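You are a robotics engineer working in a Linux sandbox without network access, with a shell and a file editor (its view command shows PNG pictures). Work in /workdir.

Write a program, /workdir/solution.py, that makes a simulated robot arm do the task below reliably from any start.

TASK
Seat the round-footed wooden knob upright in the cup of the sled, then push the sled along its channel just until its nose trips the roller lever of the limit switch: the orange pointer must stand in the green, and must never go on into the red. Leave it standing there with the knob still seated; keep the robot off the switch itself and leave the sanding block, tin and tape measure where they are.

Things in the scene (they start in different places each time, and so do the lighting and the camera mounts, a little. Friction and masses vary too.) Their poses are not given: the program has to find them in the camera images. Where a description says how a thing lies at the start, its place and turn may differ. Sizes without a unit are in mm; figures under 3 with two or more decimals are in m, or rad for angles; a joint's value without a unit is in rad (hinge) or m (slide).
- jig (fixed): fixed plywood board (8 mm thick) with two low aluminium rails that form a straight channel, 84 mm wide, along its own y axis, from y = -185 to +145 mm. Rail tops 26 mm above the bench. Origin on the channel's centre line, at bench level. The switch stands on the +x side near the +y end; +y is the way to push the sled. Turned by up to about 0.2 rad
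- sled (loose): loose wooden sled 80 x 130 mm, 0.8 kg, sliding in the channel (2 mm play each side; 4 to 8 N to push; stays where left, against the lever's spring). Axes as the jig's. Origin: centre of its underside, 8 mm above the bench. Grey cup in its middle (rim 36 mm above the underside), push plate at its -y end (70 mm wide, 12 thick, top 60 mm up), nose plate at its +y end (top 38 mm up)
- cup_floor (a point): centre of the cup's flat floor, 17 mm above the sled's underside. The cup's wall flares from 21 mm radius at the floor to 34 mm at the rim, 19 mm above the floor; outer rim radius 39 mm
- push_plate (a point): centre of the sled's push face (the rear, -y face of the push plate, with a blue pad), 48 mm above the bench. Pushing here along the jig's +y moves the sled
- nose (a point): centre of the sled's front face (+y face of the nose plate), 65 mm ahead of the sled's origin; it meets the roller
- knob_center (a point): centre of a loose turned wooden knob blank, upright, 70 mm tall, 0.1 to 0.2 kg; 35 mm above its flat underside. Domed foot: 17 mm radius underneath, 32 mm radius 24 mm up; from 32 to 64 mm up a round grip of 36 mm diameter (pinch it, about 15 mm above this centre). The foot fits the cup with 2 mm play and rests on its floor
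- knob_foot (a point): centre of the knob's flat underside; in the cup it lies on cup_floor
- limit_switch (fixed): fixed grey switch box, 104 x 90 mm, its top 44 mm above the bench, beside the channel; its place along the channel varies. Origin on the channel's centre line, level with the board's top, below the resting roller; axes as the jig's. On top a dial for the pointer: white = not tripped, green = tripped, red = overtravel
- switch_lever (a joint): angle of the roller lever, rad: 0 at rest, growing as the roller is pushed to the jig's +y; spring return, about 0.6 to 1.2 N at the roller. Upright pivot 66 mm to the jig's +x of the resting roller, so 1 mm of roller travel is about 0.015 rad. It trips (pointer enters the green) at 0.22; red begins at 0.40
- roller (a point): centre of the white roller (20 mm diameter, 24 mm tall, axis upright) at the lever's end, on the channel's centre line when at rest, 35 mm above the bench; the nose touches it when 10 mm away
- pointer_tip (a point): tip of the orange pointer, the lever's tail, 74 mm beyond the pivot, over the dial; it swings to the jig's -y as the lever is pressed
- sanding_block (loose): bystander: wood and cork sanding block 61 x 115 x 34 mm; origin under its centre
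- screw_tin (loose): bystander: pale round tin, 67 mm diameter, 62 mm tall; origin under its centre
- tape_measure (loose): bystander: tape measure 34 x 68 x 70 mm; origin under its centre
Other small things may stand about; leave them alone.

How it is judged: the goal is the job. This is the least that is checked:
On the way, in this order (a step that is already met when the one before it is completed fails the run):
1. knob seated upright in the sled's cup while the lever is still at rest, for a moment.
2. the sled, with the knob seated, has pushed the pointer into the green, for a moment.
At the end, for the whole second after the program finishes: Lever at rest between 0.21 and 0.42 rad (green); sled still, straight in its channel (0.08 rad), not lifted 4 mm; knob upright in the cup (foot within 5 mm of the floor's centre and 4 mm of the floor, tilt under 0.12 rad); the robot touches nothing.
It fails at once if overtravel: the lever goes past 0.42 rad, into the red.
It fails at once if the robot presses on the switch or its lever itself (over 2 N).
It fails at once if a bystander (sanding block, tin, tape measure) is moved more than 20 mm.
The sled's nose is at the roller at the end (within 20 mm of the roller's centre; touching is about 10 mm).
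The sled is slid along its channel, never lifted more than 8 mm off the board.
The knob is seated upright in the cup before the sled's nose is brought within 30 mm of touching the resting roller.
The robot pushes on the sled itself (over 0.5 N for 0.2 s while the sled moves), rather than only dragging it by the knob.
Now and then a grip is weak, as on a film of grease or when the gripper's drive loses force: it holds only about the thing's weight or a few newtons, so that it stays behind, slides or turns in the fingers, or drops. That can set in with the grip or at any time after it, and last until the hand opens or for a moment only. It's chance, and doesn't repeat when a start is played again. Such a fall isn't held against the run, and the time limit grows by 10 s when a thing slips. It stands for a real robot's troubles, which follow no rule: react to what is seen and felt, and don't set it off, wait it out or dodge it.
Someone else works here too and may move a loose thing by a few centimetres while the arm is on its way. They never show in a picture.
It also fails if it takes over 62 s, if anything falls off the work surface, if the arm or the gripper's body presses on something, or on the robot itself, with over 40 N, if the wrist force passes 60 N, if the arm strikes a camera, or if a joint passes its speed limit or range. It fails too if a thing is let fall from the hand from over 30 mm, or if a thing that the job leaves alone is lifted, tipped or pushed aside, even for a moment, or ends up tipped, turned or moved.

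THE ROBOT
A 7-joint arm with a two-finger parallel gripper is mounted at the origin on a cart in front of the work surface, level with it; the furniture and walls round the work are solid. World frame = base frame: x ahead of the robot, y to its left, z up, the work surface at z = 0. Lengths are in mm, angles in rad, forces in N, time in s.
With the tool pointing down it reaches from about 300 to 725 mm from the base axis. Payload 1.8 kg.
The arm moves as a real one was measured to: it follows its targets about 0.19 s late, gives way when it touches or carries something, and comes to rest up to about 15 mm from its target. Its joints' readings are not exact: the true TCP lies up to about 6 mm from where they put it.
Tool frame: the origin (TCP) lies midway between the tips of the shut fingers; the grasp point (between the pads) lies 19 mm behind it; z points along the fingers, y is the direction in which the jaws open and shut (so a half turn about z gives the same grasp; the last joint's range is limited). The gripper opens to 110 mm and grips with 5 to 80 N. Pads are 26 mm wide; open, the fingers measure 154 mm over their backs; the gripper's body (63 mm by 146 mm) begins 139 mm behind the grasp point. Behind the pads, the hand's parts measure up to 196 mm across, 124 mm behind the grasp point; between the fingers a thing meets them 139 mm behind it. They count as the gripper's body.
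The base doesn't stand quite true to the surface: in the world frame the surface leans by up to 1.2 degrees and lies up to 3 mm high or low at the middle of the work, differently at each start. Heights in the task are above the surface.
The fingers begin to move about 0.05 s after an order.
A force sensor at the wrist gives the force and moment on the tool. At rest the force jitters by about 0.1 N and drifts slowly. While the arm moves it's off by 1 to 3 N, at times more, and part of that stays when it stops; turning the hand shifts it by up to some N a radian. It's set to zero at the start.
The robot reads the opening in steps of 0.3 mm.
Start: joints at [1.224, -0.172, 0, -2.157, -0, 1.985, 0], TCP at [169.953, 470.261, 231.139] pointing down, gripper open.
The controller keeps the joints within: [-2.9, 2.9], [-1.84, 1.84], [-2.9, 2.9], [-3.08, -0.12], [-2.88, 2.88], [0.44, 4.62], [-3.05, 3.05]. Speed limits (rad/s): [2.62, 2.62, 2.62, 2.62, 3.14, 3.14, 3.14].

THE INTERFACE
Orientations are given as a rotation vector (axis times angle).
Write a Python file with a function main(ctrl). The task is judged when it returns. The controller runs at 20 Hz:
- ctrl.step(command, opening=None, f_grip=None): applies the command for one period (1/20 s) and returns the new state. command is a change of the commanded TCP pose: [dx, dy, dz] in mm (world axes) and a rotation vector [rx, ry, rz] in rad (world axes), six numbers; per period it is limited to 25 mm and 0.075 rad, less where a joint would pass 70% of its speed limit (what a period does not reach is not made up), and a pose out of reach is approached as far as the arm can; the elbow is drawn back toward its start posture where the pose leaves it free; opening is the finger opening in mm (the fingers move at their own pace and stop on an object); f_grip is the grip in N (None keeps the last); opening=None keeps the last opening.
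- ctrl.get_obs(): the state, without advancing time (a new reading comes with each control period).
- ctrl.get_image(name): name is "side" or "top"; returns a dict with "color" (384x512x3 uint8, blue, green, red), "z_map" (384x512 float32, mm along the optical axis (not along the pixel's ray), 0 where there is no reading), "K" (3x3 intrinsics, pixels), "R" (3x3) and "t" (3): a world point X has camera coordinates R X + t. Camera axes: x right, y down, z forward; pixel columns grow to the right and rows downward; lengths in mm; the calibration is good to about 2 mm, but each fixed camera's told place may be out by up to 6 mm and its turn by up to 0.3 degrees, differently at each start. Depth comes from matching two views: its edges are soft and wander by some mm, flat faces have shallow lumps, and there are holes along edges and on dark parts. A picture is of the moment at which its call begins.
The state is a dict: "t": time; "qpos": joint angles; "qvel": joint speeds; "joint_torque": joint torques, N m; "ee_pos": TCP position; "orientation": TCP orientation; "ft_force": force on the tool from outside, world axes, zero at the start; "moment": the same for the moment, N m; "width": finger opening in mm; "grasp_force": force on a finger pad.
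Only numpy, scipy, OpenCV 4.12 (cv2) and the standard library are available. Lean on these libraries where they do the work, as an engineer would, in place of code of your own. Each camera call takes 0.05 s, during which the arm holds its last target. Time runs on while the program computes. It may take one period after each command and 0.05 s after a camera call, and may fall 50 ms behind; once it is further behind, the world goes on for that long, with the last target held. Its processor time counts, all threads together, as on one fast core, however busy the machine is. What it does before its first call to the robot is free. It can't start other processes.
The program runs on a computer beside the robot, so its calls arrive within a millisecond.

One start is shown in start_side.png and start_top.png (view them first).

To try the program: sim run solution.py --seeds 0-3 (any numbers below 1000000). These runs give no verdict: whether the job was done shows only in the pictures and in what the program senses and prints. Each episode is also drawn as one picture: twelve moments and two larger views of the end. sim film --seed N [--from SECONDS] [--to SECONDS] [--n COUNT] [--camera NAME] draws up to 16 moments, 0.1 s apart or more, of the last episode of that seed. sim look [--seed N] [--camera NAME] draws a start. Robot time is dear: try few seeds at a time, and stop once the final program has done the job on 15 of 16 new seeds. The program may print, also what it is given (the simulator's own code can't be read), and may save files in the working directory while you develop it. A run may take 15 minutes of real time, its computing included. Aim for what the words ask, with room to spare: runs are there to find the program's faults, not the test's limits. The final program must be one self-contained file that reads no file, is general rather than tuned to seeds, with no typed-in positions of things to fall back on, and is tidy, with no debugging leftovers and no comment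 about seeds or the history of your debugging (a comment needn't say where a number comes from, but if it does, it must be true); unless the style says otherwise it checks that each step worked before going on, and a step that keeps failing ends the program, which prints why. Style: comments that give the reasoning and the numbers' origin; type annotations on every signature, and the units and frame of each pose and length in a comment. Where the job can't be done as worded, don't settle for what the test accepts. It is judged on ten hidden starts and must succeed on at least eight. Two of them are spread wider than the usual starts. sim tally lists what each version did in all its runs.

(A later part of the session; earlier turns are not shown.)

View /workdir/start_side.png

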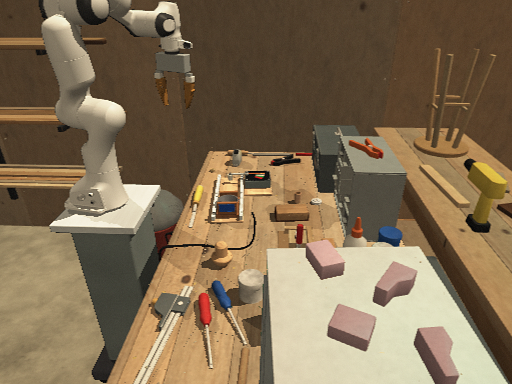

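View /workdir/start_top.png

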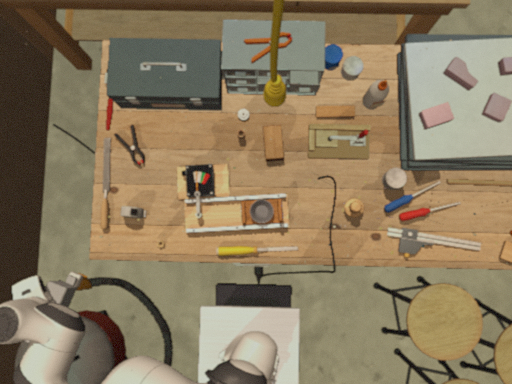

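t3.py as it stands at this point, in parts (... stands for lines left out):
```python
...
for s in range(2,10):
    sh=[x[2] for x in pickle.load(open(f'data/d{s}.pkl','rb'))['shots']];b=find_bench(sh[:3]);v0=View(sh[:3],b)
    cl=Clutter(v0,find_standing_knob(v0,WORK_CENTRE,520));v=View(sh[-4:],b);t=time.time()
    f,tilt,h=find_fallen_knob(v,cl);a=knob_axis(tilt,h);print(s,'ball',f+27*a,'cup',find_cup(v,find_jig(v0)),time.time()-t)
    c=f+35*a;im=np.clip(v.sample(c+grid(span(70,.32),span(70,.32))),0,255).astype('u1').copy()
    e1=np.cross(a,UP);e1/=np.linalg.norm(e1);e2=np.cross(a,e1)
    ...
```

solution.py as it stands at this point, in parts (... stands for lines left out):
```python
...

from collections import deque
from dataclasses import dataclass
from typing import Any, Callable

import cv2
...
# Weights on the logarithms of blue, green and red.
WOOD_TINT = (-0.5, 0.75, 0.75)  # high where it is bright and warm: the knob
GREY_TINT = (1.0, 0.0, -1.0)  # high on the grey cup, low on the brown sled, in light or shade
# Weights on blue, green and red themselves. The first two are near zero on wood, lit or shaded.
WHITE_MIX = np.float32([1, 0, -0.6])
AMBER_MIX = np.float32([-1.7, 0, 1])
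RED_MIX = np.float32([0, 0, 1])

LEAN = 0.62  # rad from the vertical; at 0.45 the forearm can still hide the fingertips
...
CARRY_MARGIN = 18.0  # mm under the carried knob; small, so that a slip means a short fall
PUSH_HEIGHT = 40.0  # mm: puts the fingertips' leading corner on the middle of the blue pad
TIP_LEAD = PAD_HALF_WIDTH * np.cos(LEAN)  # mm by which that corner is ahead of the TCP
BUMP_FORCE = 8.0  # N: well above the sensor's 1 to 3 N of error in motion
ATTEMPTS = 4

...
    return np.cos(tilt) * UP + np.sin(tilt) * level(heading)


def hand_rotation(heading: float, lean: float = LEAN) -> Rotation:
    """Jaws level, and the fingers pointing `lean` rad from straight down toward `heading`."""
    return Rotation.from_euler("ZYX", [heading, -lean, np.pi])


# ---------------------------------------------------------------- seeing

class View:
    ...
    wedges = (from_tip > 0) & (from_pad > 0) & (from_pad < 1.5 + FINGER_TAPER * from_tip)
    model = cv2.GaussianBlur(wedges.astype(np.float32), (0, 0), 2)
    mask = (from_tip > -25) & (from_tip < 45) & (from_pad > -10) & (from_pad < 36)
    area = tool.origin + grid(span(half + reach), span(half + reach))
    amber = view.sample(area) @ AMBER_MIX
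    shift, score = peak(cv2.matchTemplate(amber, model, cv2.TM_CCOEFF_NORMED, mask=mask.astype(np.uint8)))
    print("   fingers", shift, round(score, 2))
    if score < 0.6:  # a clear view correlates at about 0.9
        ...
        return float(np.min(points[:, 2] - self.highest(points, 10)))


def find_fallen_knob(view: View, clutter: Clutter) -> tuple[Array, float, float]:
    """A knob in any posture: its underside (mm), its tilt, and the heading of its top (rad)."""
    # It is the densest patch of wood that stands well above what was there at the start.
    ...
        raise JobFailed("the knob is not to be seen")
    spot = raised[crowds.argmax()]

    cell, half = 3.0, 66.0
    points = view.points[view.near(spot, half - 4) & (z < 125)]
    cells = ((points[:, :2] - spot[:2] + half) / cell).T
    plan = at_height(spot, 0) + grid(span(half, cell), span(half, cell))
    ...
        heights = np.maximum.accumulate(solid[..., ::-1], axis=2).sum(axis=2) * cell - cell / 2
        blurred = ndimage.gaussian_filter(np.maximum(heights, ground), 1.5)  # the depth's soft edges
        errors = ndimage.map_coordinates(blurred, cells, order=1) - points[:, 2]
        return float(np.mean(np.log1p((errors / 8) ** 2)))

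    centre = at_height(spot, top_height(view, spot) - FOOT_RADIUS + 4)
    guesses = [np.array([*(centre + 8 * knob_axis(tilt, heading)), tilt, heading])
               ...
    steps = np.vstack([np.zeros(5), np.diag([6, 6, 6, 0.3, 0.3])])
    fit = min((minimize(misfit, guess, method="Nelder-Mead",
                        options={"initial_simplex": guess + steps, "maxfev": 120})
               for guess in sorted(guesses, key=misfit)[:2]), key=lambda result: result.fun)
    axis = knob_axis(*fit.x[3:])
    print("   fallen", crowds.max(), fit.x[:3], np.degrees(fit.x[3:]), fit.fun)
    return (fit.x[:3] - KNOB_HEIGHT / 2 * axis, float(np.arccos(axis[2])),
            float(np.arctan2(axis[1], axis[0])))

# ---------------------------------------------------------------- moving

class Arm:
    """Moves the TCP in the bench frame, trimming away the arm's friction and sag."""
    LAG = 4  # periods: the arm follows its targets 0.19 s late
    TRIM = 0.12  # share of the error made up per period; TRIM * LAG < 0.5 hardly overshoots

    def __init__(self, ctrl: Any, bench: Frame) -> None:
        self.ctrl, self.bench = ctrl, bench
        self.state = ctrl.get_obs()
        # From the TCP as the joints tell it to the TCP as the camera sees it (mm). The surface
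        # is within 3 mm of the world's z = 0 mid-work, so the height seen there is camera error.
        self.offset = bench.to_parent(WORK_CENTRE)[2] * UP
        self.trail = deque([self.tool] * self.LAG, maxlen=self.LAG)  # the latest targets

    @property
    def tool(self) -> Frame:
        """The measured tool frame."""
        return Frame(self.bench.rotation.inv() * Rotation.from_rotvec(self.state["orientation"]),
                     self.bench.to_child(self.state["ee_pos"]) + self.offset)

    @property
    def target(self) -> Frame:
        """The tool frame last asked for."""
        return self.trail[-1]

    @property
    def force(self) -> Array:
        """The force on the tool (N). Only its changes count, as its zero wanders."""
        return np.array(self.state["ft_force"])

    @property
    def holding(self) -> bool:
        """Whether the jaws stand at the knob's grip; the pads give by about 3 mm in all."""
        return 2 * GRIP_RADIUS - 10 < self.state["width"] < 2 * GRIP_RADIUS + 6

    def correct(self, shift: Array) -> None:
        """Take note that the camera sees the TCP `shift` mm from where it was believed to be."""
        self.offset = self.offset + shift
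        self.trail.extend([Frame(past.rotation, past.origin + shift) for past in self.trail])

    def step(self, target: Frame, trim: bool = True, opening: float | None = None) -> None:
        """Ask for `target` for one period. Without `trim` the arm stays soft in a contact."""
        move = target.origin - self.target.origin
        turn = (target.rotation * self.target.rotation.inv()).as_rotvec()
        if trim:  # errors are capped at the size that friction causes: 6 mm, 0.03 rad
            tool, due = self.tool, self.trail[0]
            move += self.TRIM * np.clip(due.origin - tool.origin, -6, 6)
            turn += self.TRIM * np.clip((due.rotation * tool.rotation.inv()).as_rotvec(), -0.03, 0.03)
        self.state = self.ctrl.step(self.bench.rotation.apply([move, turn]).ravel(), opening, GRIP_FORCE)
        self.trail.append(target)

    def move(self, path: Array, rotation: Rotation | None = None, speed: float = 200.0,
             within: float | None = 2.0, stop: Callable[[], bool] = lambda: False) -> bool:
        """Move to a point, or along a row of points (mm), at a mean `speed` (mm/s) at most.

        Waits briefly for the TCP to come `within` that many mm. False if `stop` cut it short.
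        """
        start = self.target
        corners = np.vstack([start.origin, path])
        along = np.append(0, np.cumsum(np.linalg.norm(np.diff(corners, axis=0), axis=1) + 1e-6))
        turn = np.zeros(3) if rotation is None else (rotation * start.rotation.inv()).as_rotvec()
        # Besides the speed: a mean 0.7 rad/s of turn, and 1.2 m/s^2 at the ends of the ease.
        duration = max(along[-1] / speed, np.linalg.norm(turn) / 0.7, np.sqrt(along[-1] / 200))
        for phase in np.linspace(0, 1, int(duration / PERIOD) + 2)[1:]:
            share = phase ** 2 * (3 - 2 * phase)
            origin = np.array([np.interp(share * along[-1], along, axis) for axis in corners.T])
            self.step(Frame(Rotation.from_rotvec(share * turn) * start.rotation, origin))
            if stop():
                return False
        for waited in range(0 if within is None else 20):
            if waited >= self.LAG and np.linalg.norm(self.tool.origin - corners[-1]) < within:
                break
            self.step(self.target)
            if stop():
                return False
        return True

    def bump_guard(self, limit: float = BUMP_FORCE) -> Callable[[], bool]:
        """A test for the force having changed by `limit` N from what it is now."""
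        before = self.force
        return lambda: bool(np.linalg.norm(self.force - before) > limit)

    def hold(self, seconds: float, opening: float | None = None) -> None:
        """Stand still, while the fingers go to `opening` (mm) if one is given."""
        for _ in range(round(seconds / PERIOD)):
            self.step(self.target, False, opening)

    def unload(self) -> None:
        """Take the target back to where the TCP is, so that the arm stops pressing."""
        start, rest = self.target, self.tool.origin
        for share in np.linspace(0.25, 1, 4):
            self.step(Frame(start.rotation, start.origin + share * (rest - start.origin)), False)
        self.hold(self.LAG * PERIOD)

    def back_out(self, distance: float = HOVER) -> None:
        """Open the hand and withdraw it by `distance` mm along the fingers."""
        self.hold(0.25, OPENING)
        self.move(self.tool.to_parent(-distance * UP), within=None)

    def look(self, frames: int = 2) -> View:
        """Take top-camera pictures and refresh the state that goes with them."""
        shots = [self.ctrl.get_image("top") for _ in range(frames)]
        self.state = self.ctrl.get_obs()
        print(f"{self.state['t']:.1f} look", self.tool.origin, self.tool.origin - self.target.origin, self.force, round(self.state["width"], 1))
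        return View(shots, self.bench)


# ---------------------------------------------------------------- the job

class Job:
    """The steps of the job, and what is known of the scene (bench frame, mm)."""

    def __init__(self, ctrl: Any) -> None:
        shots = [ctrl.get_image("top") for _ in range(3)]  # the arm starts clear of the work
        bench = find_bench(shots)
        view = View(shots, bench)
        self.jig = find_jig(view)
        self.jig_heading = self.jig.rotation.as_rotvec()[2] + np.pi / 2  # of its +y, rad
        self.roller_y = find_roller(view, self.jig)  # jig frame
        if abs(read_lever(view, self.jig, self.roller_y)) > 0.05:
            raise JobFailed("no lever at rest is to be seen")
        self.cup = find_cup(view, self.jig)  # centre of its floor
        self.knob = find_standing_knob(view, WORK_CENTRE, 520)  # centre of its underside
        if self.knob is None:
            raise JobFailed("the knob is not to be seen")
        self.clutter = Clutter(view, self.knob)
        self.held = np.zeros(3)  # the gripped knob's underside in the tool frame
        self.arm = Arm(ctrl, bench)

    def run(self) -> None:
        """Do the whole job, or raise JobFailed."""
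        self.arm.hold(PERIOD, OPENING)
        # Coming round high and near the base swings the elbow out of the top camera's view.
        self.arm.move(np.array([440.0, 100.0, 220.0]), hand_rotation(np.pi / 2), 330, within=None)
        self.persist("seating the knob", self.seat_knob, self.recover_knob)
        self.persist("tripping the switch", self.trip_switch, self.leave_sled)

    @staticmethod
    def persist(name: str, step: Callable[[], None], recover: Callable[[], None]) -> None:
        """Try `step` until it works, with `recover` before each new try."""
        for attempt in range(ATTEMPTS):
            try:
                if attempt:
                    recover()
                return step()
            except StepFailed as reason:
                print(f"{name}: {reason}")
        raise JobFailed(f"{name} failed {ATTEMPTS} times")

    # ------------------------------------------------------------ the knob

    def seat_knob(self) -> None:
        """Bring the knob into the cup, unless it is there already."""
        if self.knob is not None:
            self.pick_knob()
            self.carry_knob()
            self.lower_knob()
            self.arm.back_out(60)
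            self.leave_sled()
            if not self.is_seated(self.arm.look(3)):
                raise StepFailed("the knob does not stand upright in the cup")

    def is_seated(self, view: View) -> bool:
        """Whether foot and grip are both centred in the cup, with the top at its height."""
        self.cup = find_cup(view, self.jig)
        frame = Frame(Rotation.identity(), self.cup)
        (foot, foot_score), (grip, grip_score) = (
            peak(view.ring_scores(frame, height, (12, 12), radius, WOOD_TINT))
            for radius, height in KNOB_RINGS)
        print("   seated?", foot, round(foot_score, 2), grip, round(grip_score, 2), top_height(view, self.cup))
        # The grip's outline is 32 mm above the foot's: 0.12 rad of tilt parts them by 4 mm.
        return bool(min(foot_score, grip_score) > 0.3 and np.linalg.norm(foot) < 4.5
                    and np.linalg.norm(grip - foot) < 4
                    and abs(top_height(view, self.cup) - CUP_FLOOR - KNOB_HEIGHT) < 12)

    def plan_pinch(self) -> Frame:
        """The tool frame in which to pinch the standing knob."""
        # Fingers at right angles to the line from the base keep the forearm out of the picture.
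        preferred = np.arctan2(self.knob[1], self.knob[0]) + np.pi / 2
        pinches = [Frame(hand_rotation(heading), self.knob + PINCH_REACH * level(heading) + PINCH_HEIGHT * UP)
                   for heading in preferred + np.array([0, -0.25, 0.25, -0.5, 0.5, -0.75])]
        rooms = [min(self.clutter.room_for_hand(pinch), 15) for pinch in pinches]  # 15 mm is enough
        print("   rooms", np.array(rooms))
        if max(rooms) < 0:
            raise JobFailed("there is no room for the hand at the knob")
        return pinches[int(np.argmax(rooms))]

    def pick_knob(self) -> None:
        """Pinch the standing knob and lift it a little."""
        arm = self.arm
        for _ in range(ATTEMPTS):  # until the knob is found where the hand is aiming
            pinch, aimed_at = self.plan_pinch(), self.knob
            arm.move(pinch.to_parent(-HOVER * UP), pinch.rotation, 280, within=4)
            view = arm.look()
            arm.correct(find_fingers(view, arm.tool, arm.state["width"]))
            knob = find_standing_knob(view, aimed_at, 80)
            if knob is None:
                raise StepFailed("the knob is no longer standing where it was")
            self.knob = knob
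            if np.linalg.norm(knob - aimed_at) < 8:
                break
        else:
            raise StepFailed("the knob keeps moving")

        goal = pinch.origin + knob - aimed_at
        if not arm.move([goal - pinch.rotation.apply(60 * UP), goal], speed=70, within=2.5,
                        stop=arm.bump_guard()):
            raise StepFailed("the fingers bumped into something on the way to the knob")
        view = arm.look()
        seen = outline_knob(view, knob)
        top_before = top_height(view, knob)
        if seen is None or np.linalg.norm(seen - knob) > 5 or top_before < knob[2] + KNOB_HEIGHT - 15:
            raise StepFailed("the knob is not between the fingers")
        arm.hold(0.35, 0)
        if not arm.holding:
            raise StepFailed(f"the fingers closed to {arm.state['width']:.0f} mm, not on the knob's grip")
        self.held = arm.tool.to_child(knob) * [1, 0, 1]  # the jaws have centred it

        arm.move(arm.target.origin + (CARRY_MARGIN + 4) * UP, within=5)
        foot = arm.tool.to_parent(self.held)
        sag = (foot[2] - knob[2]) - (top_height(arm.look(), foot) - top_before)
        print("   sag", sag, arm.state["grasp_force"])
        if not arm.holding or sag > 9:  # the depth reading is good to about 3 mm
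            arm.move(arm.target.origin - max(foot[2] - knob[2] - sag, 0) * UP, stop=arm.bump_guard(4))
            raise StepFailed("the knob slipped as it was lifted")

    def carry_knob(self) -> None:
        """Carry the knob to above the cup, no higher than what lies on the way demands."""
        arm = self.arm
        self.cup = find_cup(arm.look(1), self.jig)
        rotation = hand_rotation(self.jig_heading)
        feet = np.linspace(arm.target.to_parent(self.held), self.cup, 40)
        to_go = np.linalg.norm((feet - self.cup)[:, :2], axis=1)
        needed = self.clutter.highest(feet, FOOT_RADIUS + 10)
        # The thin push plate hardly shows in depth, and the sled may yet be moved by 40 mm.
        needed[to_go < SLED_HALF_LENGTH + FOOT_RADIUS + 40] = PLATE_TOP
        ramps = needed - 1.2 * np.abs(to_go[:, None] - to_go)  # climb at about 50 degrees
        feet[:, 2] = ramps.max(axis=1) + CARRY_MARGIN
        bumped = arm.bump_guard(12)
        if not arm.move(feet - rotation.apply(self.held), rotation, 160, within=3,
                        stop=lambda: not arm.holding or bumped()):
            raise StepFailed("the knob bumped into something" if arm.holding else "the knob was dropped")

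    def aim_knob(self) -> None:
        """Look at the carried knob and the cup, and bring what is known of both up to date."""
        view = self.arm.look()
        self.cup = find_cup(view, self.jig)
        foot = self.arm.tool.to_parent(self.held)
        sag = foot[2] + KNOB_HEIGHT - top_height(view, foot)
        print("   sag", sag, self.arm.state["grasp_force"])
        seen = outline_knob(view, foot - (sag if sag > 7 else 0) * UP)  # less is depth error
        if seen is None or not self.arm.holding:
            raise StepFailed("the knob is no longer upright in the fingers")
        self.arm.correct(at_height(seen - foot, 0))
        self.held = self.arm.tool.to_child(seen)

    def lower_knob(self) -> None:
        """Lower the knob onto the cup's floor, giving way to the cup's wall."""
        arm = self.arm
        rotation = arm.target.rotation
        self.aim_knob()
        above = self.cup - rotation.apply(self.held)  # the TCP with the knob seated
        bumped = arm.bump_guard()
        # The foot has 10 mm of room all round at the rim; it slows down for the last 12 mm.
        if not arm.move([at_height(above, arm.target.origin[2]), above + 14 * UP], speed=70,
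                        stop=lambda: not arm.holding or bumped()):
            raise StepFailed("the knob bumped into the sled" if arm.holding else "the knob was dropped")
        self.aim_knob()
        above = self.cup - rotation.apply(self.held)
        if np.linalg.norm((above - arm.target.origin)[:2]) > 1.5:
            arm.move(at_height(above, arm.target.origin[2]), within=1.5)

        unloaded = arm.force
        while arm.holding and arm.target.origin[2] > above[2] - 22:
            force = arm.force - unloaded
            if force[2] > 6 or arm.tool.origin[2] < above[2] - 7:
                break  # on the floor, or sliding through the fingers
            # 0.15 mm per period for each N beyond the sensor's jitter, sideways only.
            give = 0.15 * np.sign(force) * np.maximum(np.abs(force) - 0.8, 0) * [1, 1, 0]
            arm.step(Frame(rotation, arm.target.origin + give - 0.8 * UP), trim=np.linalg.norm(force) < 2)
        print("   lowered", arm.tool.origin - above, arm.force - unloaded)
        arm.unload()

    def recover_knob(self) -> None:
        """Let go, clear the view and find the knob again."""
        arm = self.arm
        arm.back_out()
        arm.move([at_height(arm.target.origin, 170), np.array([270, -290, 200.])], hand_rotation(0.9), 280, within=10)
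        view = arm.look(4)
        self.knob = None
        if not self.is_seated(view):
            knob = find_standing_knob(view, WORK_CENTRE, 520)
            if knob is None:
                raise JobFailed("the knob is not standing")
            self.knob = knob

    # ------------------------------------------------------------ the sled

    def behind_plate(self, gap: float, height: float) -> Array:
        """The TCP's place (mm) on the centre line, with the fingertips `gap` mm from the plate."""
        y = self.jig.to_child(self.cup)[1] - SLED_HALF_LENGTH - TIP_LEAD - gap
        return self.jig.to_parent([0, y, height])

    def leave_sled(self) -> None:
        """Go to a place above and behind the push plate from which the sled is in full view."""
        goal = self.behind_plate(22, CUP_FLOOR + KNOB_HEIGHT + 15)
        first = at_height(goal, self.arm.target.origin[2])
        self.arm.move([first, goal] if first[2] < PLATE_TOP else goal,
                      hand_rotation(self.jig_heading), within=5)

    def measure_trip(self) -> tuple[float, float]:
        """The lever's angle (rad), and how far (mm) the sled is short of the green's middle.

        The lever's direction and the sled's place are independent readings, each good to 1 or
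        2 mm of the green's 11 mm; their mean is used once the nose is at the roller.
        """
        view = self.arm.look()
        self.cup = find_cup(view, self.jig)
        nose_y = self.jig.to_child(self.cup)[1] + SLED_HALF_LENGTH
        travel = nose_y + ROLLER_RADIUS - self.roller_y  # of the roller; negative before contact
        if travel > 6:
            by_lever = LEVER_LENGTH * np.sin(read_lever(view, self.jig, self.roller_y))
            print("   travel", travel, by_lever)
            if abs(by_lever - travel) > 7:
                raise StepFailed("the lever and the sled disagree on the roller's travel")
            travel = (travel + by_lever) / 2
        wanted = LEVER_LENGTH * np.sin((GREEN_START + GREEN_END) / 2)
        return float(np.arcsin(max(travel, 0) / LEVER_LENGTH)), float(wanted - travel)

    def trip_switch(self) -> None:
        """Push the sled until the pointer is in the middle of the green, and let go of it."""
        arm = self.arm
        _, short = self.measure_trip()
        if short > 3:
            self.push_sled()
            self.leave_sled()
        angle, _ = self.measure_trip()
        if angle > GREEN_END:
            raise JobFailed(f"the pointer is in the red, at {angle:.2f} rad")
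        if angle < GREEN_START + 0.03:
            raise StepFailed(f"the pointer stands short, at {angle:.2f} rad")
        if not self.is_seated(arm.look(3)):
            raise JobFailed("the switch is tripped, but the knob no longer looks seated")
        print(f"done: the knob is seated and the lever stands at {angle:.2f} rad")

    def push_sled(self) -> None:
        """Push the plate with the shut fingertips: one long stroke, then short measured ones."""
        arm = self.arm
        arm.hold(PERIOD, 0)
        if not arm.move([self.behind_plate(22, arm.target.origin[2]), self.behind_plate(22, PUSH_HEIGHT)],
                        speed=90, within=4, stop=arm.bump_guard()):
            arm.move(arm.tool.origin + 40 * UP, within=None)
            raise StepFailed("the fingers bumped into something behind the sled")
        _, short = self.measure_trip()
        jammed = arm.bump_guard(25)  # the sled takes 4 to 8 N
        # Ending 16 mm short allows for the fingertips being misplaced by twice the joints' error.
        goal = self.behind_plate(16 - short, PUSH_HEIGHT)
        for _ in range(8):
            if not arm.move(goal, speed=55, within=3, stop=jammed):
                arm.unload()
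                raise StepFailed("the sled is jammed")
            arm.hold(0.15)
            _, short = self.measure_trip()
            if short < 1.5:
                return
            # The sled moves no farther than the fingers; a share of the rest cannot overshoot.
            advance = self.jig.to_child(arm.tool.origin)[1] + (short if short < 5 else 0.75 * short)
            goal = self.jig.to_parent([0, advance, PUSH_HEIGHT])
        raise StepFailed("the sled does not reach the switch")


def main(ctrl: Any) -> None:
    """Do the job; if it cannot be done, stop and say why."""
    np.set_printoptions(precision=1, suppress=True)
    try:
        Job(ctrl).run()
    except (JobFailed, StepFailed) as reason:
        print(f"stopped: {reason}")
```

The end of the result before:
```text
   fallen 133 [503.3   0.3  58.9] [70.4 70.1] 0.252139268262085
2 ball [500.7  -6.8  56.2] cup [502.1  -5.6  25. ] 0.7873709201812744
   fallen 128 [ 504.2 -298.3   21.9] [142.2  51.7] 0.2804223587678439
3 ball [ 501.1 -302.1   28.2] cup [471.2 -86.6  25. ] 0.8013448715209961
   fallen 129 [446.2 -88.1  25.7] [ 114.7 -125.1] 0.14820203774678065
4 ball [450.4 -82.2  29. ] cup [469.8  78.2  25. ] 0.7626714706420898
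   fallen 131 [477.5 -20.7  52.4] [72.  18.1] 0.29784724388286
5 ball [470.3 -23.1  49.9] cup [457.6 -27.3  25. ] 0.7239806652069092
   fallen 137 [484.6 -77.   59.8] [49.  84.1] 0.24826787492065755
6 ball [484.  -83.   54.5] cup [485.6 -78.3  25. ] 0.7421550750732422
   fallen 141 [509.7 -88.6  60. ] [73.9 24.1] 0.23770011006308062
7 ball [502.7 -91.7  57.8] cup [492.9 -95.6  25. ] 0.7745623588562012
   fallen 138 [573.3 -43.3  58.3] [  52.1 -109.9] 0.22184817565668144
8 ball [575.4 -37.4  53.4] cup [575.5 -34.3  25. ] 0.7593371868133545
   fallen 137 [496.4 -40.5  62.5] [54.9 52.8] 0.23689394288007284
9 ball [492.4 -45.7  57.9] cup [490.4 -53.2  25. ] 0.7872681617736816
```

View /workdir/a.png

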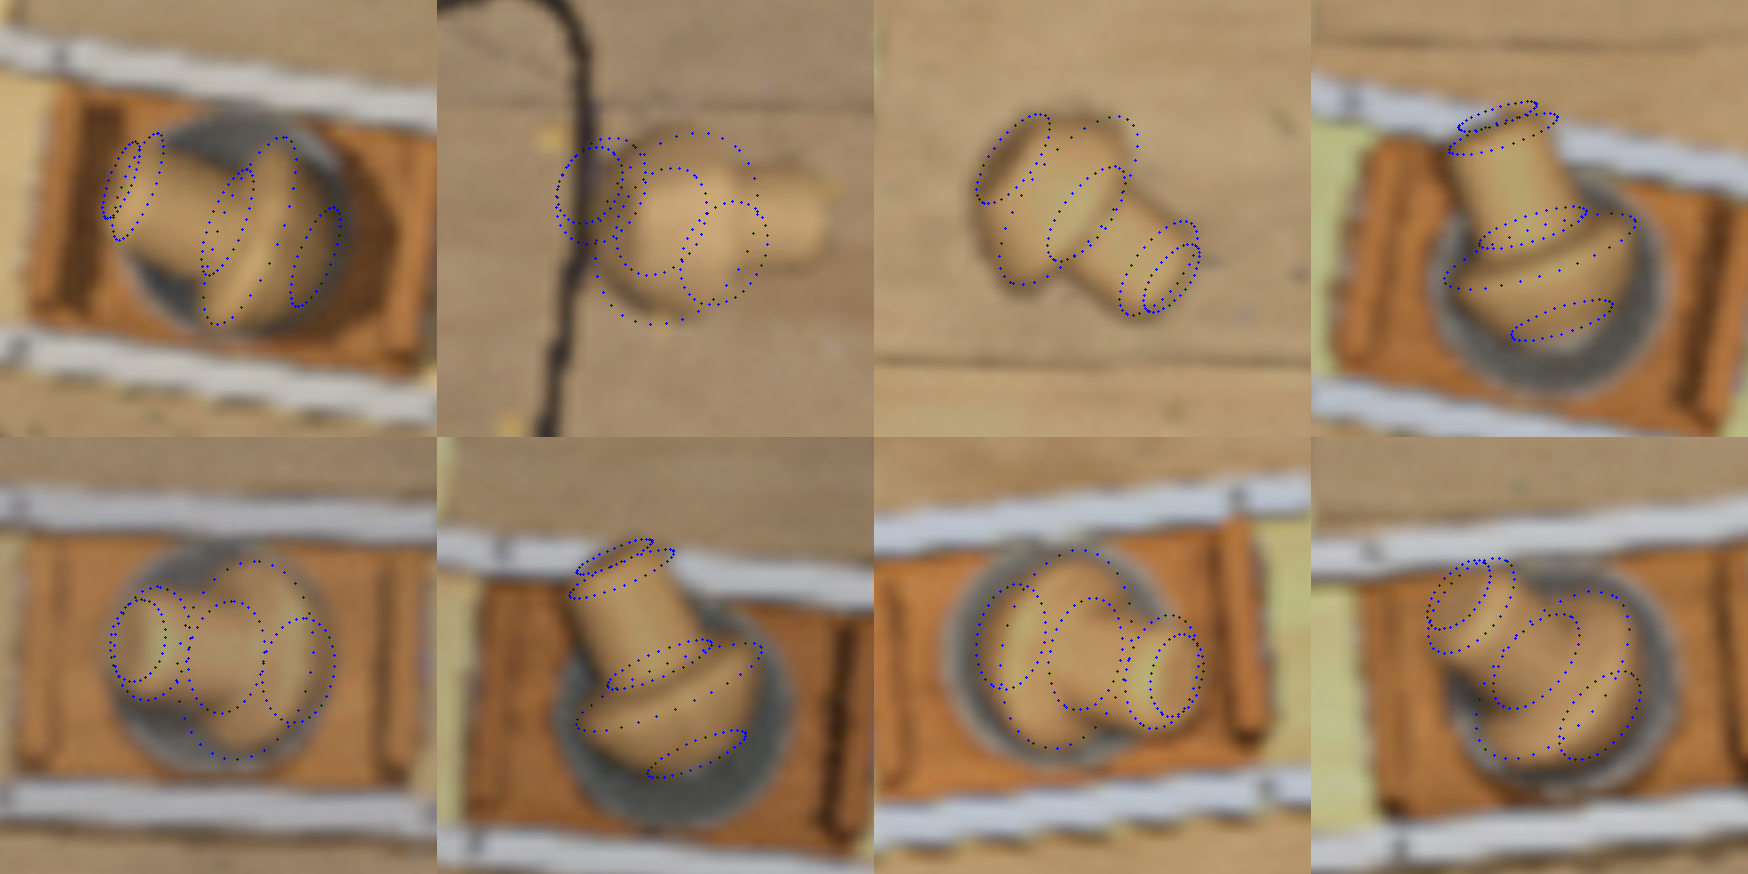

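```bash
cd /workdir; python3 - <<'E'
s=open('solution.py').read()
def rep(a,b):
    global s
    assert s.count(a)==1,a
    s=s.replace(a,b)
def between(a,b,new):
    global s
    i=s.index(a);j=s.index(b,i) if b else len(s);s=s[:i]+new+s[j:]

between('def hand_rotation(','# ---------------------------------------------------------------- seeing','''class HandPose(Frame):
    """A tool frame with level jaws: the TCP at `origin` (mm), and the fingers pointing `lean`
    rad from straight down toward `heading`. The heading is never wrapped, so that going from
    one to another turns the last joint the way its range allows."""

    def __init__(self, origin: Array, heading: float, lean: float = LEAN) -> None:
        super().__init__(Rotation.from_euler("ZYX", [heading, -lean, np.pi]), np.asarray(origin, float))
        self.heading, self.lean = heading, lean

    def at(self, origin: Array) -> HandPose:
        """The same orientation with the TCP at `origin` (mm)."""
        return HandPose(origin, self.heading, self.lean)

    def withdrawn(self, distance: float) -> HandPose:
        """The same orientation, `distance` mm back along the fingers."""
        return self.at(self.to_parent(-distance * UP))


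''')
rep('''    area = tool.origin + grid(span(half + reach), span(half + reach))
    amber = view.sample(area) @ AMBER_MIX
''','''    colour = view.sample(tool.origin + grid(span(half + reach), span(half + reach)))
    # Lit or shaded, the saturation is 0.7 or more on the amber fingers and about 0.4 on wood.
    amber = np.clip(1 - colour[..., 0] / (colour[..., 2] + 1), 0.45, 0.75)
''')
rep('''AMBER_MIX = np.float32([-1.7, 0, 1])
''','')
rep('The first two are near zero','The first is near zero')
between('def find_fallen_knob','    cell, half = 3.0','''def find_raised_wood(view: View, clutter: Clutter) -> Array:
    """The middle (mm) of the densest patch of wood that stands above what was there at first."""
    z = view.points[:, 2]
    raised = view.points[view.wooden & (z > 40) & (z < 125)]
    raised = raised[raised[:, 2] > clutter.highest(raised, 5) + 15]
    tree = KDTree(raised[:, :2])
    crowds = tree.query_ball_point(raised[:, :2], 20, return_length=True)
    if crowds.max(initial=0) < 50:  # the knob fills the circle, with about 130 pixels
        raise JobFailed("the knob is not to be seen")
    return raised[tree.query_ball_point(raised[crowds.argmax(), :2], 45)].mean(axis=0)


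def fit_fallen_knob(view: View, clutter: Clutter, spot: Array) -> tuple[Array, float, float]:
    """The knob near `spot`: its underside (mm), its tilt, and the heading of its top (rad)."""
''')
rep('view.near(spot, half - 4) & (z < 125)]','view.near(spot, half - 4) & (view.points[:, 2] < 125)]')
rep('''        return float(np.mean(np.log1p((errors / 8) ** 2)))
''','''        stations, radii = np.array(KNOB_PROFILE)
        lowest = np.min(pose[2] + (stations - KNOB_HEIGHT / 2) * axis[2] - radii * np.hypot(*axis[:2]))
        sunk = max(-lowest - 3, 0)  # into the bench, by more than the depth's error
        return float(np.mean(np.log1p((errors / 8) ** 2)) + 0.05 * sunk)
''')
rep('key=misfit)[:2]','key=misfit)[:3]')
rep('crowds.max(), fit.x[:3]','fit.x[:3]')

between('class Arm:','# ---------------------------------------------------------------- the job','''class Arm:
    """Moves the TCP in the bench frame, trimming away the arm's friction and sag."""
    LAG = 4  # periods: the arm follows its targets 0.19 s late
    TRIM = 0.12  # share of the error made up per period; TRIM * LAG < 0.5 hardly overshoots

    def __init__(self, ctrl: Any, bench: Frame) -> None:
        self.ctrl, self.bench = ctrl, bench
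        self.state = ctrl.get_obs()
        # From the TCP as the joints tell it to the TCP as the camera sees it (mm). The surface
        # is within 3 mm of the world's z = 0 mid-work, so the height seen there is camera error.
        self.offset = bench.to_parent(WORK_CENTRE)[2] * UP
        heading, pitch, _ = self.tool.rotation.as_euler("ZYX")
        self.trail = deque([HandPose(self.tool.origin, heading, -pitch)] * self.LAG, maxlen=self.LAG)

    @property
    def tool(self) -> Frame:
        """The measured tool frame."""
        return Frame(self.bench.rotation.inv() * Rotation.from_rotvec(self.state["orientation"]),
                     self.bench.to_child(self.state["ee_pos"]) + self.offset)

    @property
    def target(self) -> HandPose:
        """The pose last asked for; `trail` has those of the last LAG periods."""
        return self.trail[-1]

    @property
    def force(self) -> Array:
        """The force on the tool (N). Only its changes count, as its zero wanders."""
        return np.array(self.state["ft_force"])

    @property
    def holding(self) -> bool:
        """Whether the closing jaws are kept apart by the knob's grip, if only by its round top."""
        return GRIP_RADIUS < self.state["width"] < 2 * GRIP_RADIUS + 8

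    def correct(self, shift: Array) -> None:
        """Take note that the camera sees the TCP `shift` mm from where it was believed to be."""
        self.offset = self.offset + shift
        self.trail.extend([past.at(past.origin + shift) for past in self.trail])

    def step(self, target: HandPose, trim: bool = True, opening: float | None = None) -> None:
        """Ask for `target` for one period. Without `trim` the arm stays soft in a contact."""
        move = target.origin - self.target.origin
        turn = (target.rotation * self.target.rotation.inv()).as_rotvec()
        if trim:  # errors are capped at the size that friction causes: 6 mm, 0.03 rad
            tool, due = self.tool, self.trail[0]
            move += self.TRIM * np.clip(due.origin - tool.origin, -6, 6)
            turn += self.TRIM * np.clip((due.rotation * tool.rotation.inv()).as_rotvec(), -0.03, 0.03)
        self.state = self.ctrl.step(self.bench.rotation.apply([move, turn]).ravel(), opening, GRIP_FORCE)
        self.trail.append(target)

    def move(self, goal: HandPose, via: Sequence[Array] = (), speed: float = 200.0,
             within: float | None = 2.0, stop: Callable[[], bool] = lambda: False) -> bool:
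        """Move to `goal` through the points `via` (mm), at a mean `speed` (mm/s) at most.

        Waits up to 1 s for the TCP to come `within` that many mm. False if `stop` cut it short.
        """
        start = self.target
        corners = np.array([start.origin, *via, goal.origin])
        along = np.append(0, np.cumsum(np.linalg.norm(np.diff(corners, axis=0), axis=1) + 1e-6))
        swing, nod = goal.heading - start.heading, goal.lean - start.lean
        # The ease peaks at 1.5 times its mean, so 0.85 rad/s keeps under the controller's
        # 1.5 rad/s; the last term limits the acceleration to 1.2 m/s^2.
        duration = max(along[-1] / speed, np.hypot(swing, nod) / 0.85, np.sqrt(along[-1] / 200))
        for phase in np.linspace(0, 1, int(duration / PERIOD) + 2)[1:]:
            share = phase ** 2 * (3 - 2 * phase)
            origin = np.array([np.interp(share * along[-1], along, axis) for axis in corners.T])
            self.step(HandPose(origin, start.heading + share * swing, start.lean + share * nod))
            if stop():
                return False
        for waited in range(0 if within is None else round(1 / PERIOD)):
            if waited >= self.LAG and np.linalg.norm(self.tool.origin - goal.origin) < within:
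                break
            self.step(goal)
            if stop():
                return False
        return True

    def rise_to(self, z: float) -> None:
        """Go straight up until the TCP is at least `z` mm above the bench."""
        if self.target.origin[2] < z:
            self.move(self.target.at(at_height(self.target.origin, z)), within=None)

    def bump_guard(self, limit: float = BUMP_FORCE) -> Callable[[], bool]:
        """A test for the force having changed by `limit` N from what it is now."""
        before = self.force
        return lambda: bool(np.linalg.norm(self.force - before) > limit)

    def hold(self, seconds: float, opening: float | None = None) -> None:
        """Stand still, while the fingers go to `opening` (mm) if one is given."""
        for _ in range(round(seconds / PERIOD)):
            self.step(self.target, False, opening)

    def unload(self) -> None:
        """Take the target back to where the TCP is, so that the arm stops pressing."""
        for origin in np.linspace(self.target.origin, self.tool.origin, 3)[1:]:
            self.step(self.target.at(origin), False)
        self.hold((self.LAG + 1) * PERIOD)

    def feel_down(self, lowest: float) -> None:
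        """Lower the held knob until it rests, or the TCP is down at `lowest` mm; then unload.

        The hand gives way sideways, so that the cup's wall steers the foot to its floor.
        """
        hanging = self.force
        # The arm yields about 1.4 mm per N, so the target has to run on below the TCP.
        while self.holding and self.tool.origin[2] > lowest and self.target.origin[2] > lowest - 15:
            force = self.force - hanging
            if force[2] > 6:  # N: the knob's weight of 1 to 2 N, and a clear push besides
                break
            # 0.15 mm per period for each N beyond the sensor's jitter.
            give = 0.15 * np.sign(force) * np.maximum(np.abs(force) - 0.8, 0) * [1, 1, 0]
            self.step(self.target.at(self.target.origin + give - 0.8 * UP), np.linalg.norm(force) < 2)
        print("   lowered", self.tool.origin, lowest, self.force - hanging)
        self.unload()

    def back_out(self, distance: float = HOVER) -> None:
        """Open the hand and withdraw it by `distance` mm along the fingers."""
        self.hold(0.25, OPENING)
        self.move(self.target.withdrawn(distance), within=None)

    def look(self, frames: int = 2) -> View:
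        """Take top-camera pictures, and the arm's state at the moment of the last one."""
        shots = []
        for _ in range(frames):
            self.state = self.ctrl.get_obs()
            shots.append(self.ctrl.get_image("top"))
        print(f"{self.state['t']:.1f} look", self.tool.origin, self.tool.origin - self.target.origin, self.force, self.state["qpos"], round(self.state["width"], 1))
        return View(shots, self.bench)


''')
between('class Job:','def main(','''def persist(name: str, step: Callable[[], None], recover: Callable[[], None]) -> None:
    """Try `step` until it works, with `recover` before each new try."""
    for attempt in range(ATTEMPTS):
        try:
            if attempt:
                recover()
            return step()
        except StepFailed as reason:
            print(f"{name}: {reason}")
    raise JobFailed(f"{name} failed {ATTEMPTS} times")


class Job:
    """The steps of the job, and what is known of the scene (bench frame, mm)."""

    def __init__(self, ctrl: Any) -> None:
        shots = [ctrl.get_image("top") for _ in range(3)]  # the arm starts clear of the work
        bench = find_bench(shots)
        view = View(shots, bench)
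        self.jig = find_jig(view)
        self.jig_heading = self.jig.rotation.as_rotvec()[2] + np.pi / 2  # of its +y, rad
        self.roller_y = find_roller(view, self.jig)  # jig frame
        if abs(read_lever(view, self.jig, self.roller_y)) > 0.08:
            raise JobFailed("no lever at rest is to be seen")
        self.cup = find_cup(view, self.jig)  # centre of its floor
        self.knob = find_standing_knob(view, WORK_CENTRE, 520)  # its underside where it last stood
        if self.knob is None:
            raise JobFailed("the knob is not to be seen")
        self.clutter = Clutter(view, self.knob)
        self.held = np.zeros(3)  # the gripped knob's underside in the tool frame
        self.seated = False
        self.arm = Arm(ctrl, bench)

    def run(self) -> None:
        """Do the whole job, or raise JobFailed."""
        self.arm.hold(PERIOD, OPENING)
        self.arm.move(HandPose(ENTRY_POINT, np.pi / 2), speed=330, within=None)
        persist("seating the knob", self.seat_knob, self.recover_knob)
        persist("tripping the switch", self.trip_switch, self.leave_sled)

    # ------------------------------------------------------------ seating the knob

    def seat_knob(self) -> None:
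        """Bring the standing knob into the cup, unless it has fallen neatly into it."""
        if self.seated:
            return
        self.pick_knob()
        self.carry_knob()
        if not (self.lower_knob() or self.lower_knob()):  # the sled may be moved at a bad moment
            raise StepFailed("the knob does not go down into the cup")
        self.arm.back_out(60)
        self.leave_sled()
        self.check_seat(self.arm.look(3))
        if not self.seated:
            raise StepFailed("the knob does not stand upright in the cup")

    def check_seat(self, view: View) -> None:
        """Note whether foot and grip are both centred in the cup, with the top at its height."""
        self.cup = find_cup(view, self.jig)
        frame = Frame(Rotation.identity(), self.cup)
        (foot, foot_score), (grip, _) = (peak(view.ring_scores(frame, height, (12, 12), radius, WOOD_TINT))
                                         for radius, height in KNOB_RINGS)
        print("   seated?", foot, round(foot_score, 2), grip, top_height(view, self.cup))
        # A seated foot scores about 0.77 against the grey rim, a toppled one under 0.45. The
        # grip's outline is 32 mm above the foot's: 0.12 rad of tilt parts them by about 4 mm.
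        self.seated = bool(foot_score > 0.55 and np.linalg.norm(foot) < 4.5
                           and np.linalg.norm(grip - foot) < 3.8
                           and abs(top_height(view, self.cup) - CUP_FLOOR - KNOB_HEIGHT) < 14)

    def roomiest(self, poses: list[HandPose]) -> HandPose:
        """The first of `poses` with 15 mm of room on the way in, or else the one with most."""
        rooms = [min(self.clutter.room_for_hand(pose), self.clutter.room_for_hand(pose.withdrawn(HOVER)), 15)
                 for pose in poses]
        print("   rooms", np.array(rooms))
        if max(rooms) < -5:  # less than that may be depth error
            raise JobFailed("there is no room for the hand at the knob")
        return poses[int(np.argmax(rooms))]

    def plan_pinch(self, lean: float = LEAN) -> HandPose:
        """The pose in which the hand, at `lean` rad, has the knob where it last stood."""
        # Fingers at right angles to the line from the base keep the forearm out of the picture.
        preferred = np.arctan2(self.knob[1], self.knob[0]) + np.pi / 2
        return self.roomiest([
            HandPose(self.knob + PINCH_REACH * level(heading) + PINCH_HEIGHT * UP, heading, lean)
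            for heading in preferred + np.array([0, -0.25, 0.25, -0.5, 0.5, -0.75])])

    def close_on_knob(self, foot: Array) -> None:
        """Grip the knob whose underside is at `foot` (mm)."""
        self.arm.hold(0.35, 0)
        if not self.arm.holding:
            raise StepFailed(f"the fingers closed to {self.arm.state['width']:.0f} mm, not on the knob's grip")
        self.held = self.arm.tool.to_child(foot) * [1, 0, 1]  # the jaws have centred it

    def pick_knob(self) -> None:
        """Pinch the standing knob and lift it a little."""
        arm = self.arm
        for _ in range(ATTEMPTS):  # until the knob is found where the hand is aiming
            pinch, aimed_at = self.plan_pinch(), self.knob
            arm.move(pinch.withdrawn(HOVER), speed=280, within=4)
            view = arm.look()
            arm.correct(find_fingers(view, arm.tool, arm.state["width"]))
            knob = find_standing_knob(view, aimed_at, 80)
            if knob is None:
                raise StepFailed("the knob is no longer standing where it was")
            self.knob = knob
            if np.linalg.norm(knob - aimed_at) < 8:
                break
        else:
            raise StepFailed("the knob keeps moving")

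        pinch = pinch.at(pinch.origin + knob - aimed_at)
        if not arm.move(pinch, [pinch.withdrawn(60).origin], 70, 2.5, arm.bump_guard()):
            raise StepFailed("the fingers bumped into something on the way to the knob")
        view = arm.look()
        seen, top = outline_knob(view, knob), top_height(view, knob)
        if seen is None or np.linalg.norm(seen - knob) > 6 or top < KNOB_HEIGHT - 15:
            raise StepFailed("the knob is not between the fingers")
        self.close_on_knob(knob)

        arm.move(pinch.at(pinch.origin + (CARRY_MARGIN + 4) * UP), within=5)
        view = arm.look()
        foot = arm.tool.to_parent(self.held)
        sag = foot[2] - (top_height(view, foot) - top)
        print("   sag", sag, arm.state["grasp_force"])
        if not arm.holding or sag > 9:  # the depth's lumps account for up to 5 mm
            raise StepFailed("the knob slipped as it was lifted")
        self.cup = find_cup(view, self.jig)

    def carry_knob(self) -> None:
        """Carry the knob to above the cup, no higher than what lies on the way demands."""
        arm = self.arm
        feet = np.linspace(arm.target.to_parent(self.held), self.cup, 40)
        to_go = np.linalg.norm((feet - self.cup)[:, :2], axis=1)
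        needed = self.clutter.highest(feet, FOOT_RADIUS + 10)
        # The thin push plate hardly shows in depth, and the sled may yet be moved by 40 mm.
        needed[to_go < SLED_HALF_LENGTH + FOOT_RADIUS + 40] = PLATE_TOP
        ramps = needed - 1.2 * np.abs(to_go[:, None] - to_go)  # climb at about 50 degrees
        feet[:, 2] = ramps.max(axis=1) + CARRY_MARGIN
        hand = HandPose(np.zeros(3), self.jig_heading)
        path = feet - hand.to_parent(self.held)
        bumped = arm.bump_guard(12)
        if not arm.move(hand.at(path[-1]), path[:-1], 160, 3, lambda: not arm.holding or bumped()):
            raise StepFailed("the knob bumped into something" if arm.holding else "the knob was dropped")

    def aim_knob(self) -> Array:
        """Look at the carried knob and the cup; where the TCP (mm) is with the one in the other."""
        arm = self.arm
        view = arm.look()
        self.cup = find_cup(view, self.jig)
        foot = arm.tool.to_parent(self.held)
        sag = foot[2] + KNOB_HEIGHT - top_height(view, foot)
        print("   sag", sag, self.arm.state["grasp_force"])
        seen = outline_knob(view, foot - (sag if 7 < sag < 25 else 0) * UP)  # less is depth error
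        if seen is None or not arm.holding:
            raise StepFailed("the knob is no longer upright in the fingers")
        arm.correct(at_height(seen - foot, 0))
        self.held = arm.tool.to_child(seen)
        return self.cup - arm.target.rotation.apply(self.held)

    def lower_knob(self) -> bool:
        """Lower the knob onto the cup's floor. If it lands elsewhere, lift it again: False."""
        arm = self.arm
        start_z = arm.target.origin[2]
        seat = self.aim_knob()
        bumped = arm.bump_guard()
        # 14 mm above the floor the foot's underside is in the cup with over 10 mm of room.
        if arm.move(arm.target.at(seat + 14 * UP), [at_height(seat, start_z)], 70,
                    stop=lambda: not arm.holding or bumped()):
            seat = self.aim_knob()
            if np.linalg.norm((seat - arm.target.origin)[:2]) > 1.5:
                arm.move(arm.target.at(at_height(seat, arm.target.origin[2])), within=1.5)
            arm.feel_down(CUP_FLOOR + PINCH_HEIGHT - 8)  # any lower, and the pads are sliding
            print("   seat", arm.tool.origin - seat)
            if arm.tool.origin[2] < seat[2] + 10:
                return True
        if not arm.holding:
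            raise StepFailed("the knob was dropped")
        arm.rise_to(start_z)
        arm.hold(0.3)
        return False

    # ------------------------------------------------------------ after a mishap with the knob

    def recover_knob(self) -> None:
        """Empty the hand, clear the view, and see to it that the knob stands again."""
        arm = self.arm
        arm.hold(0.2)  # jaws that have just lost the knob need a moment to shut
        if arm.holding:
            self.set_knob_down(arm.target.lean)
        else:
            arm.back_out(40)
        arm.rise_to(TRAVEL_HEIGHT)
        arm.move(HandPose(SURVEY_POINT, SURVEY_HEADING), speed=300, within=None)
        spot = find_raised_wood(arm.look(), self.clutter)
        for _ in range(10):  # a fallen knob may still be rolling
            arm.hold(0.3)
            view = arm.look(4)
            spot, before = find_raised_wood(view, self.clutter), spot
            if np.linalg.norm((spot - before)[:2]) < 3:
                break
        self.check_seat(view)
        if self.seated:
            return
        foot, tilt, heading = fit_fallen_knob(view, self.clutter, spot)
        knob = outline_knob(view, at_height(foot, 0)) if tilt < 0.4 and foot[2] < 12 else None
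        if knob is not None:
            self.knob = knob
        else:
            self.stand_knob_up(foot, tilt, heading)

    def stand_knob_up(self, foot: Array, tilt: float, heading: float) -> None:
        """Pinch a toppled knob, turn it upright and put it back where it last stood.

        Its underside is at `foot` (mm), and it is tipped by `tilt` toward `heading` (rad).
        """
        arm = self.arm
        azimuth = np.arctan2(foot[1], foot[0])
        # The last joint's range lets the hand head up to 2.8 rad either way from the base's line.
        heading = azimuth + np.clip((heading - azimuth + np.pi) % (2 * np.pi) - np.pi, -2.8, 2.8)
        knob = Frame(Rotation.from_euler("ZY", [heading, tilt]), foot)
        pinches = []
        # The turn is shared between the hand's lean now and its lean when the knob is upright.
        for later in np.minimum(tilt, (0.9, 1.05, 1.2, 0.7)):
            # The fingertips' corners: one 13 mm past the axis, the other 38 mm along it.
            tcp = knob.to_parent([PAD_HALF_WIDTH * (1 - np.cos(later)), 0, 38 + PAD_HALF_WIDTH * np.sin(later)])
            pinch = HandPose(tcp, heading, later - tilt)
            wrist = pinch.withdrawn(WRIST_DISTANCE + HOVER).origin
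            if pinch.lean > -0.95 and np.hypot(*wrist[:2]) < WRIST_REACH:
                pinches.append(pinch)
        if not pinches:
            raise JobFailed("the fallen knob lies where the hand cannot pinch it")
        pinch = self.roomiest(pinches)
        print("   standup", pinch.origin, pinch.heading, pinch.lean)
        hover = pinch.withdrawn(HOVER)
        arm.move(hover, [at_height(hover.origin, SURVEY_POINT[2])], 250, 4)
        if np.linalg.norm(arm.tool.origin - hover.origin) > 12:
            raise StepFailed("the arm does not reach the fallen knob")
        if not arm.move(pinch, speed=60, stop=arm.bump_guard()):
            arm.unload()  # the fingertips pass close to the bench or the cup's rim
            print("   bumped", arm.tool.origin - pinch.origin)
            if np.linalg.norm(arm.tool.origin - pinch.origin) > 10:
                raise StepFailed("the fingers bumped into something on the way to the fallen knob")
        self.close_on_knob(foot)
        # Beyond 1.05 rad the hand comes too near the bench; the foot rights the little that is left.
        self.set_knob_down(min(pinch.lean + tilt, 1.05))

    def set_knob_down(self, lean: float) -> None:
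        """Put the held knob where it last stood, with the hand at `lean` rad, and let go."""
        arm = self.arm
        place = self.plan_pinch(lean)
        place = place.at(self.knob - place.rotation.apply(self.held))
        if np.linalg.norm((place.origin - arm.target.origin)[:2]) > 15:
            arm.rise_to(TRAVEL_HEIGHT)
            arm.move(place.at(at_height(place.origin, TRAVEL_HEIGHT)), within=4, stop=lambda: not arm.holding)
            if arm.holding:
                arm.move(place.at(place.origin + 12 * UP), speed=80, within=4, stop=arm.bump_guard())
        if not arm.holding:
            raise StepFailed("the knob was dropped")
        arm.feel_down(place.origin[2] - 12)
        arm.back_out()
        arm.rise_to(KNOB_HEIGHT + 35)

    # ------------------------------------------------------------ pushing the sled

    def behind_plate(self, gap: float, height: float) -> HandPose:
        """The pose on the centre line, `height` mm up, with the fingertips `gap` mm from the plate."""
        y = self.jig.to_child(self.cup)[1] - SLED_HALF_LENGTH - TIP_LEAD - gap
        return HandPose(self.jig.to_parent([0, y, height]), self.jig_heading)

    def leave_sled(self) -> None:
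        """Go to a place above and behind the push plate from which the sled is in full view."""
        goal = self.behind_plate(PLATE_GAP, CUP_FLOOR + KNOB_HEIGHT + 15)
        z = self.arm.target.origin[2]
        self.arm.move(goal, [at_height(goal.origin, z)] if z < PLATE_TOP else [], within=5)

    def measure_trip(self) -> tuple[float, float]:
        """The lever's angle (rad), and how far (mm) the sled is short of the green's middle.

        The lever's direction and the sled's place are separate readings, each good to 1 or
        2 mm of the green's 11 mm; their mean is used once the nose is at the roller.
        """
        view = self.arm.look()
        self.check_seat(view)
        nose_y = self.jig.to_child(self.cup)[1] + SLED_HALF_LENGTH
        travel = nose_y + ROLLER_RADIUS - self.roller_y  # of the roller; negative before contact
        if travel > 6:
            by_lever = LEVER_LENGTH * np.sin(read_lever(view, self.jig, self.roller_y))
            print("   travel", travel, by_lever)
            if abs(by_lever - travel) > 7:
                raise StepFailed("the lever and the sled disagree on the roller's travel")
            travel = (travel + by_lever) / 2
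        wanted = LEVER_LENGTH * np.sin((GREEN_START + GREEN_END) / 2)
        return float(np.arcsin(max(travel, 0) / LEVER_LENGTH)), float(wanted - travel)

    def trip_switch(self) -> None:
        """Push the sled until the pointer is in the middle of the green, and let go of it."""
        _, short = self.measure_trip()
        if short > 3:
            self.push_sled()
            self.leave_sled()
        angle, _ = self.measure_trip()
        if angle > GREEN_END:
            raise JobFailed(f"the pointer is in the red, at {angle:.2f} rad")
        if angle < GREEN_START + 0.03:  # the reading's own error
            raise StepFailed(f"the pointer stands short, at {angle:.2f} rad")
        if not self.seated:
            raise JobFailed("the switch is tripped, but the knob no longer looks seated")
        print(f"done: the knob is seated and the lever stands at {angle:.2f} rad")

    def push_sled(self) -> None:
        """Push the plate with the shut fingertips: one long stroke, then short measured ones."""
        arm = self.arm
        arm.hold(PERIOD, 0)
        start = self.behind_plate(PLATE_GAP, PUSH_HEIGHT)
        if not arm.move(start, [at_height(start.origin, arm.target.origin[2])], 90, 4, arm.bump_guard()):
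            arm.rise_to(PLATE_TOP + 30)
            raise StepFailed("the fingers bumped into something behind the sled")
        _, short = self.measure_trip()
        jammed = arm.bump_guard(25)  # the sled takes 4 to 8 N
        # Stopping 16 mm short leaves room for twice the joints' error, and for overshoot.
        goal = self.behind_plate(16 - short, PUSH_HEIGHT)
        for _ in range(8):
            if not arm.move(goal, speed=55, within=3, stop=jammed):
                arm.unload()
                raise StepFailed("the sled is jammed")
            arm.hold(0.15)
            _, short = self.measure_trip()
            if short < 1.5:
                return
            # The sled goes no farther than the fingers do; a longer stroke is cut short as well.
            y = self.jig.to_child(arm.tool.origin)[1] + (short if short < 5 else 0.75 * short)
            goal = goal.at(self.jig.to_parent([0, y, PUSH_HEIGHT]))
        raise StepFailed("the sled does not reach the switch")


''')
rep('from typing import Any, Callable','from typing import Any, Callable, Sequence')
rep('''BUMP_FORCE =''','''PLATE_GAP = 22.0  # mm between fingertips and plate as they come down behind it
TRAVEL_HEIGHT = 145.0  # mm: with the TCP here, a knob in the hand clears the plate and the tin
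# Places for the TCP (mm), fixed by the arm's build and not by the things on the bench.
ENTRY_POINT = np.array([440.0, 100.0, 220.0])  # passing here swings the elbow out to the right
SURVEY_POINT = np.array([270.0, -290.0, 200.0])  # the arm then hides none of the work
SURVEY_HEADING = 0.9  # rad
WRIST_DISTANCE, WRIST_REACH = 350.0, 760.0  # mm behind the TCP; mm from the base's axis at most
BUMP_FORCE =''')
open('solution.py','w').write(s)
E
sed -i 's/f,tilt,h=find_fallen_knob(v,cl)/f,tilt,h=fit_fallen_knob(v,cl,find_raised_wood(v,cl))/' t3.py; python3 t3.py | grep -E "fallen|ball"
cat > t4.py <<'E'
from solution import *
import pickle,glob
np.set_printoptions(precision=1,suppress=True)
for f in sorted(glob.glob('data/r[0-9]*.pkl')):
    sh=pickle.load(open(f,'rb'))['shots'];b=find_bench([x[2] for x in sh[:3]])
    i=next(i for i,x in enumerate(sh) if x[1]['ee_pos'][2]<130)
    o=sh[i+1][1];tool=Frame(b.rotation.inv()*Rotation.from_rotvec(o['orientation']),b.to_child(o['ee_pos'])+b.to_parent(WORK_CENTRE)[2]*UP)
    print(f,end='');find_fingers(View([x[2] for x in sh[i:i+2]],b),tool,o['width'])
# tool length and reach from the Panda's link table
def fk(q):
    T=np.eye(4);out=[]
    for a,d,al,t in zip((0,0,0,.0825,-.0825,0,.088),(.333,0,.316,0,.384,0,0),np.pi/2*np.array((0,-1,1,1,-1,1,1)),q):
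        c,s,ca,sa=np.cos(t),np.sin(t),np.cos(al),np.sin(al)
        T=T@np.array([[c,-s,0,a],[s*ca,c*ca,-sa,-sa*d],[s*sa,c*sa,ca,ca*d],[0,0,0,1]]);out.append(T[:3,3]*1000)
    return np.array(out)
print(fk([1.224,-.172,0,-2.157,0,1.985,0]))
E
python3 t4.py
```

```text
   fallen [503.    0.2  58.8] [69.1 70.3] 0.24442371098694252
2 ball [500.5  -6.9  56. ] cup [502.1  -5.6  25. ] 1.0550358295440674
   fallen [ 500.9 -312.8   29.2] [111.1 -81.7] 0.24593151741236358
3 ball [ 499.9 -305.5   32.1] cup [471.2 -86.6  25. ] 1.3585906028747559
   fallen [446.1 -88.2  25.7] [ 114.9 -125.5] 0.15035313904938924
4 ball [450.3 -82.3  29.1] cup [469.8  78.2  25. ] 1.0884101390838623
   fallen [479.2 -20.2  50.9] [86.8 19.8] 0.2781787508387772
5 ball [471.6 -23.   50.4] cup [457.6 -27.3  25. ] 1.172959327697754
   fallen [484.7 -76.9  60. ] [49.1 84.1] 0.23613161776899574
6 ball [484.1 -82.9  54.7] cup [485.6 -78.3  25. ] 1.173152208328247
   fallen [509.5 -88.7  60.2] [70.9 24.9] 0.22836182654733714
7 ball [502.6 -91.9  57.6] cup [492.9 -95.6  25. ] 1.153088092803955
   fallen [573.2 -43.4  58.5] [  50.8 -109.2] 0.25093315462564736
8 ball [575.3 -37.6  53.5] cup [575.5 -34.3  25. ] 1.2300612926483154
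   fallen [496.4 -40.8  62.5] [56.  53.2] 0.22209696995277195
9 ball [492.4 -46.1  58. ] cup [490.4 -53.2  25. ] 1.1216001510620117
data/r0.pkl   fingers [-1.6  5.8  0. ] 0.93
data/r1.pkl   fingers [-7.4 11.2  0. ] 0.93
data/r10.pkl   fingers [-3.6  8.4  0. ] 0.94
data/r11.pkl   fingers [-10.2   0.6   0. ] 0.97
data/r12.pkl   fingers [-3.6  7.6  0. ] 0.95
data/r2.pkl   fingers [2.6 5.2 0. ] 0.97
data/r3.pkl   fingers [-1.8 -3.4  0. ] 0.94
data/r4.pkl   fingers [-10.6   5.8   0. ] 0.96
data/r5.pkl   fingers [-4.4  5.6  0. ] 0.93
data/r6.pkl   fingers [-0.4  2.4  0. ] 0.96
data/r7.pkl   fingers [3.4 4.6 0. ] 0.93
data/r8.pkl   fingers [-5.4  4.4  0. ] 0.93
data/r9.pkl   fingers [4.4 6.6 0. ] 0.95
[[  0.    0.  333. ]
 [  0.    0.  333. ]
 [-18.4 -50.9 644.3]
 [  9.2  25.6 658.5]
 [140.  387.4 579.4]
 [140.  387.4 579.4]
 [169.9 470.2 579.4]]
```

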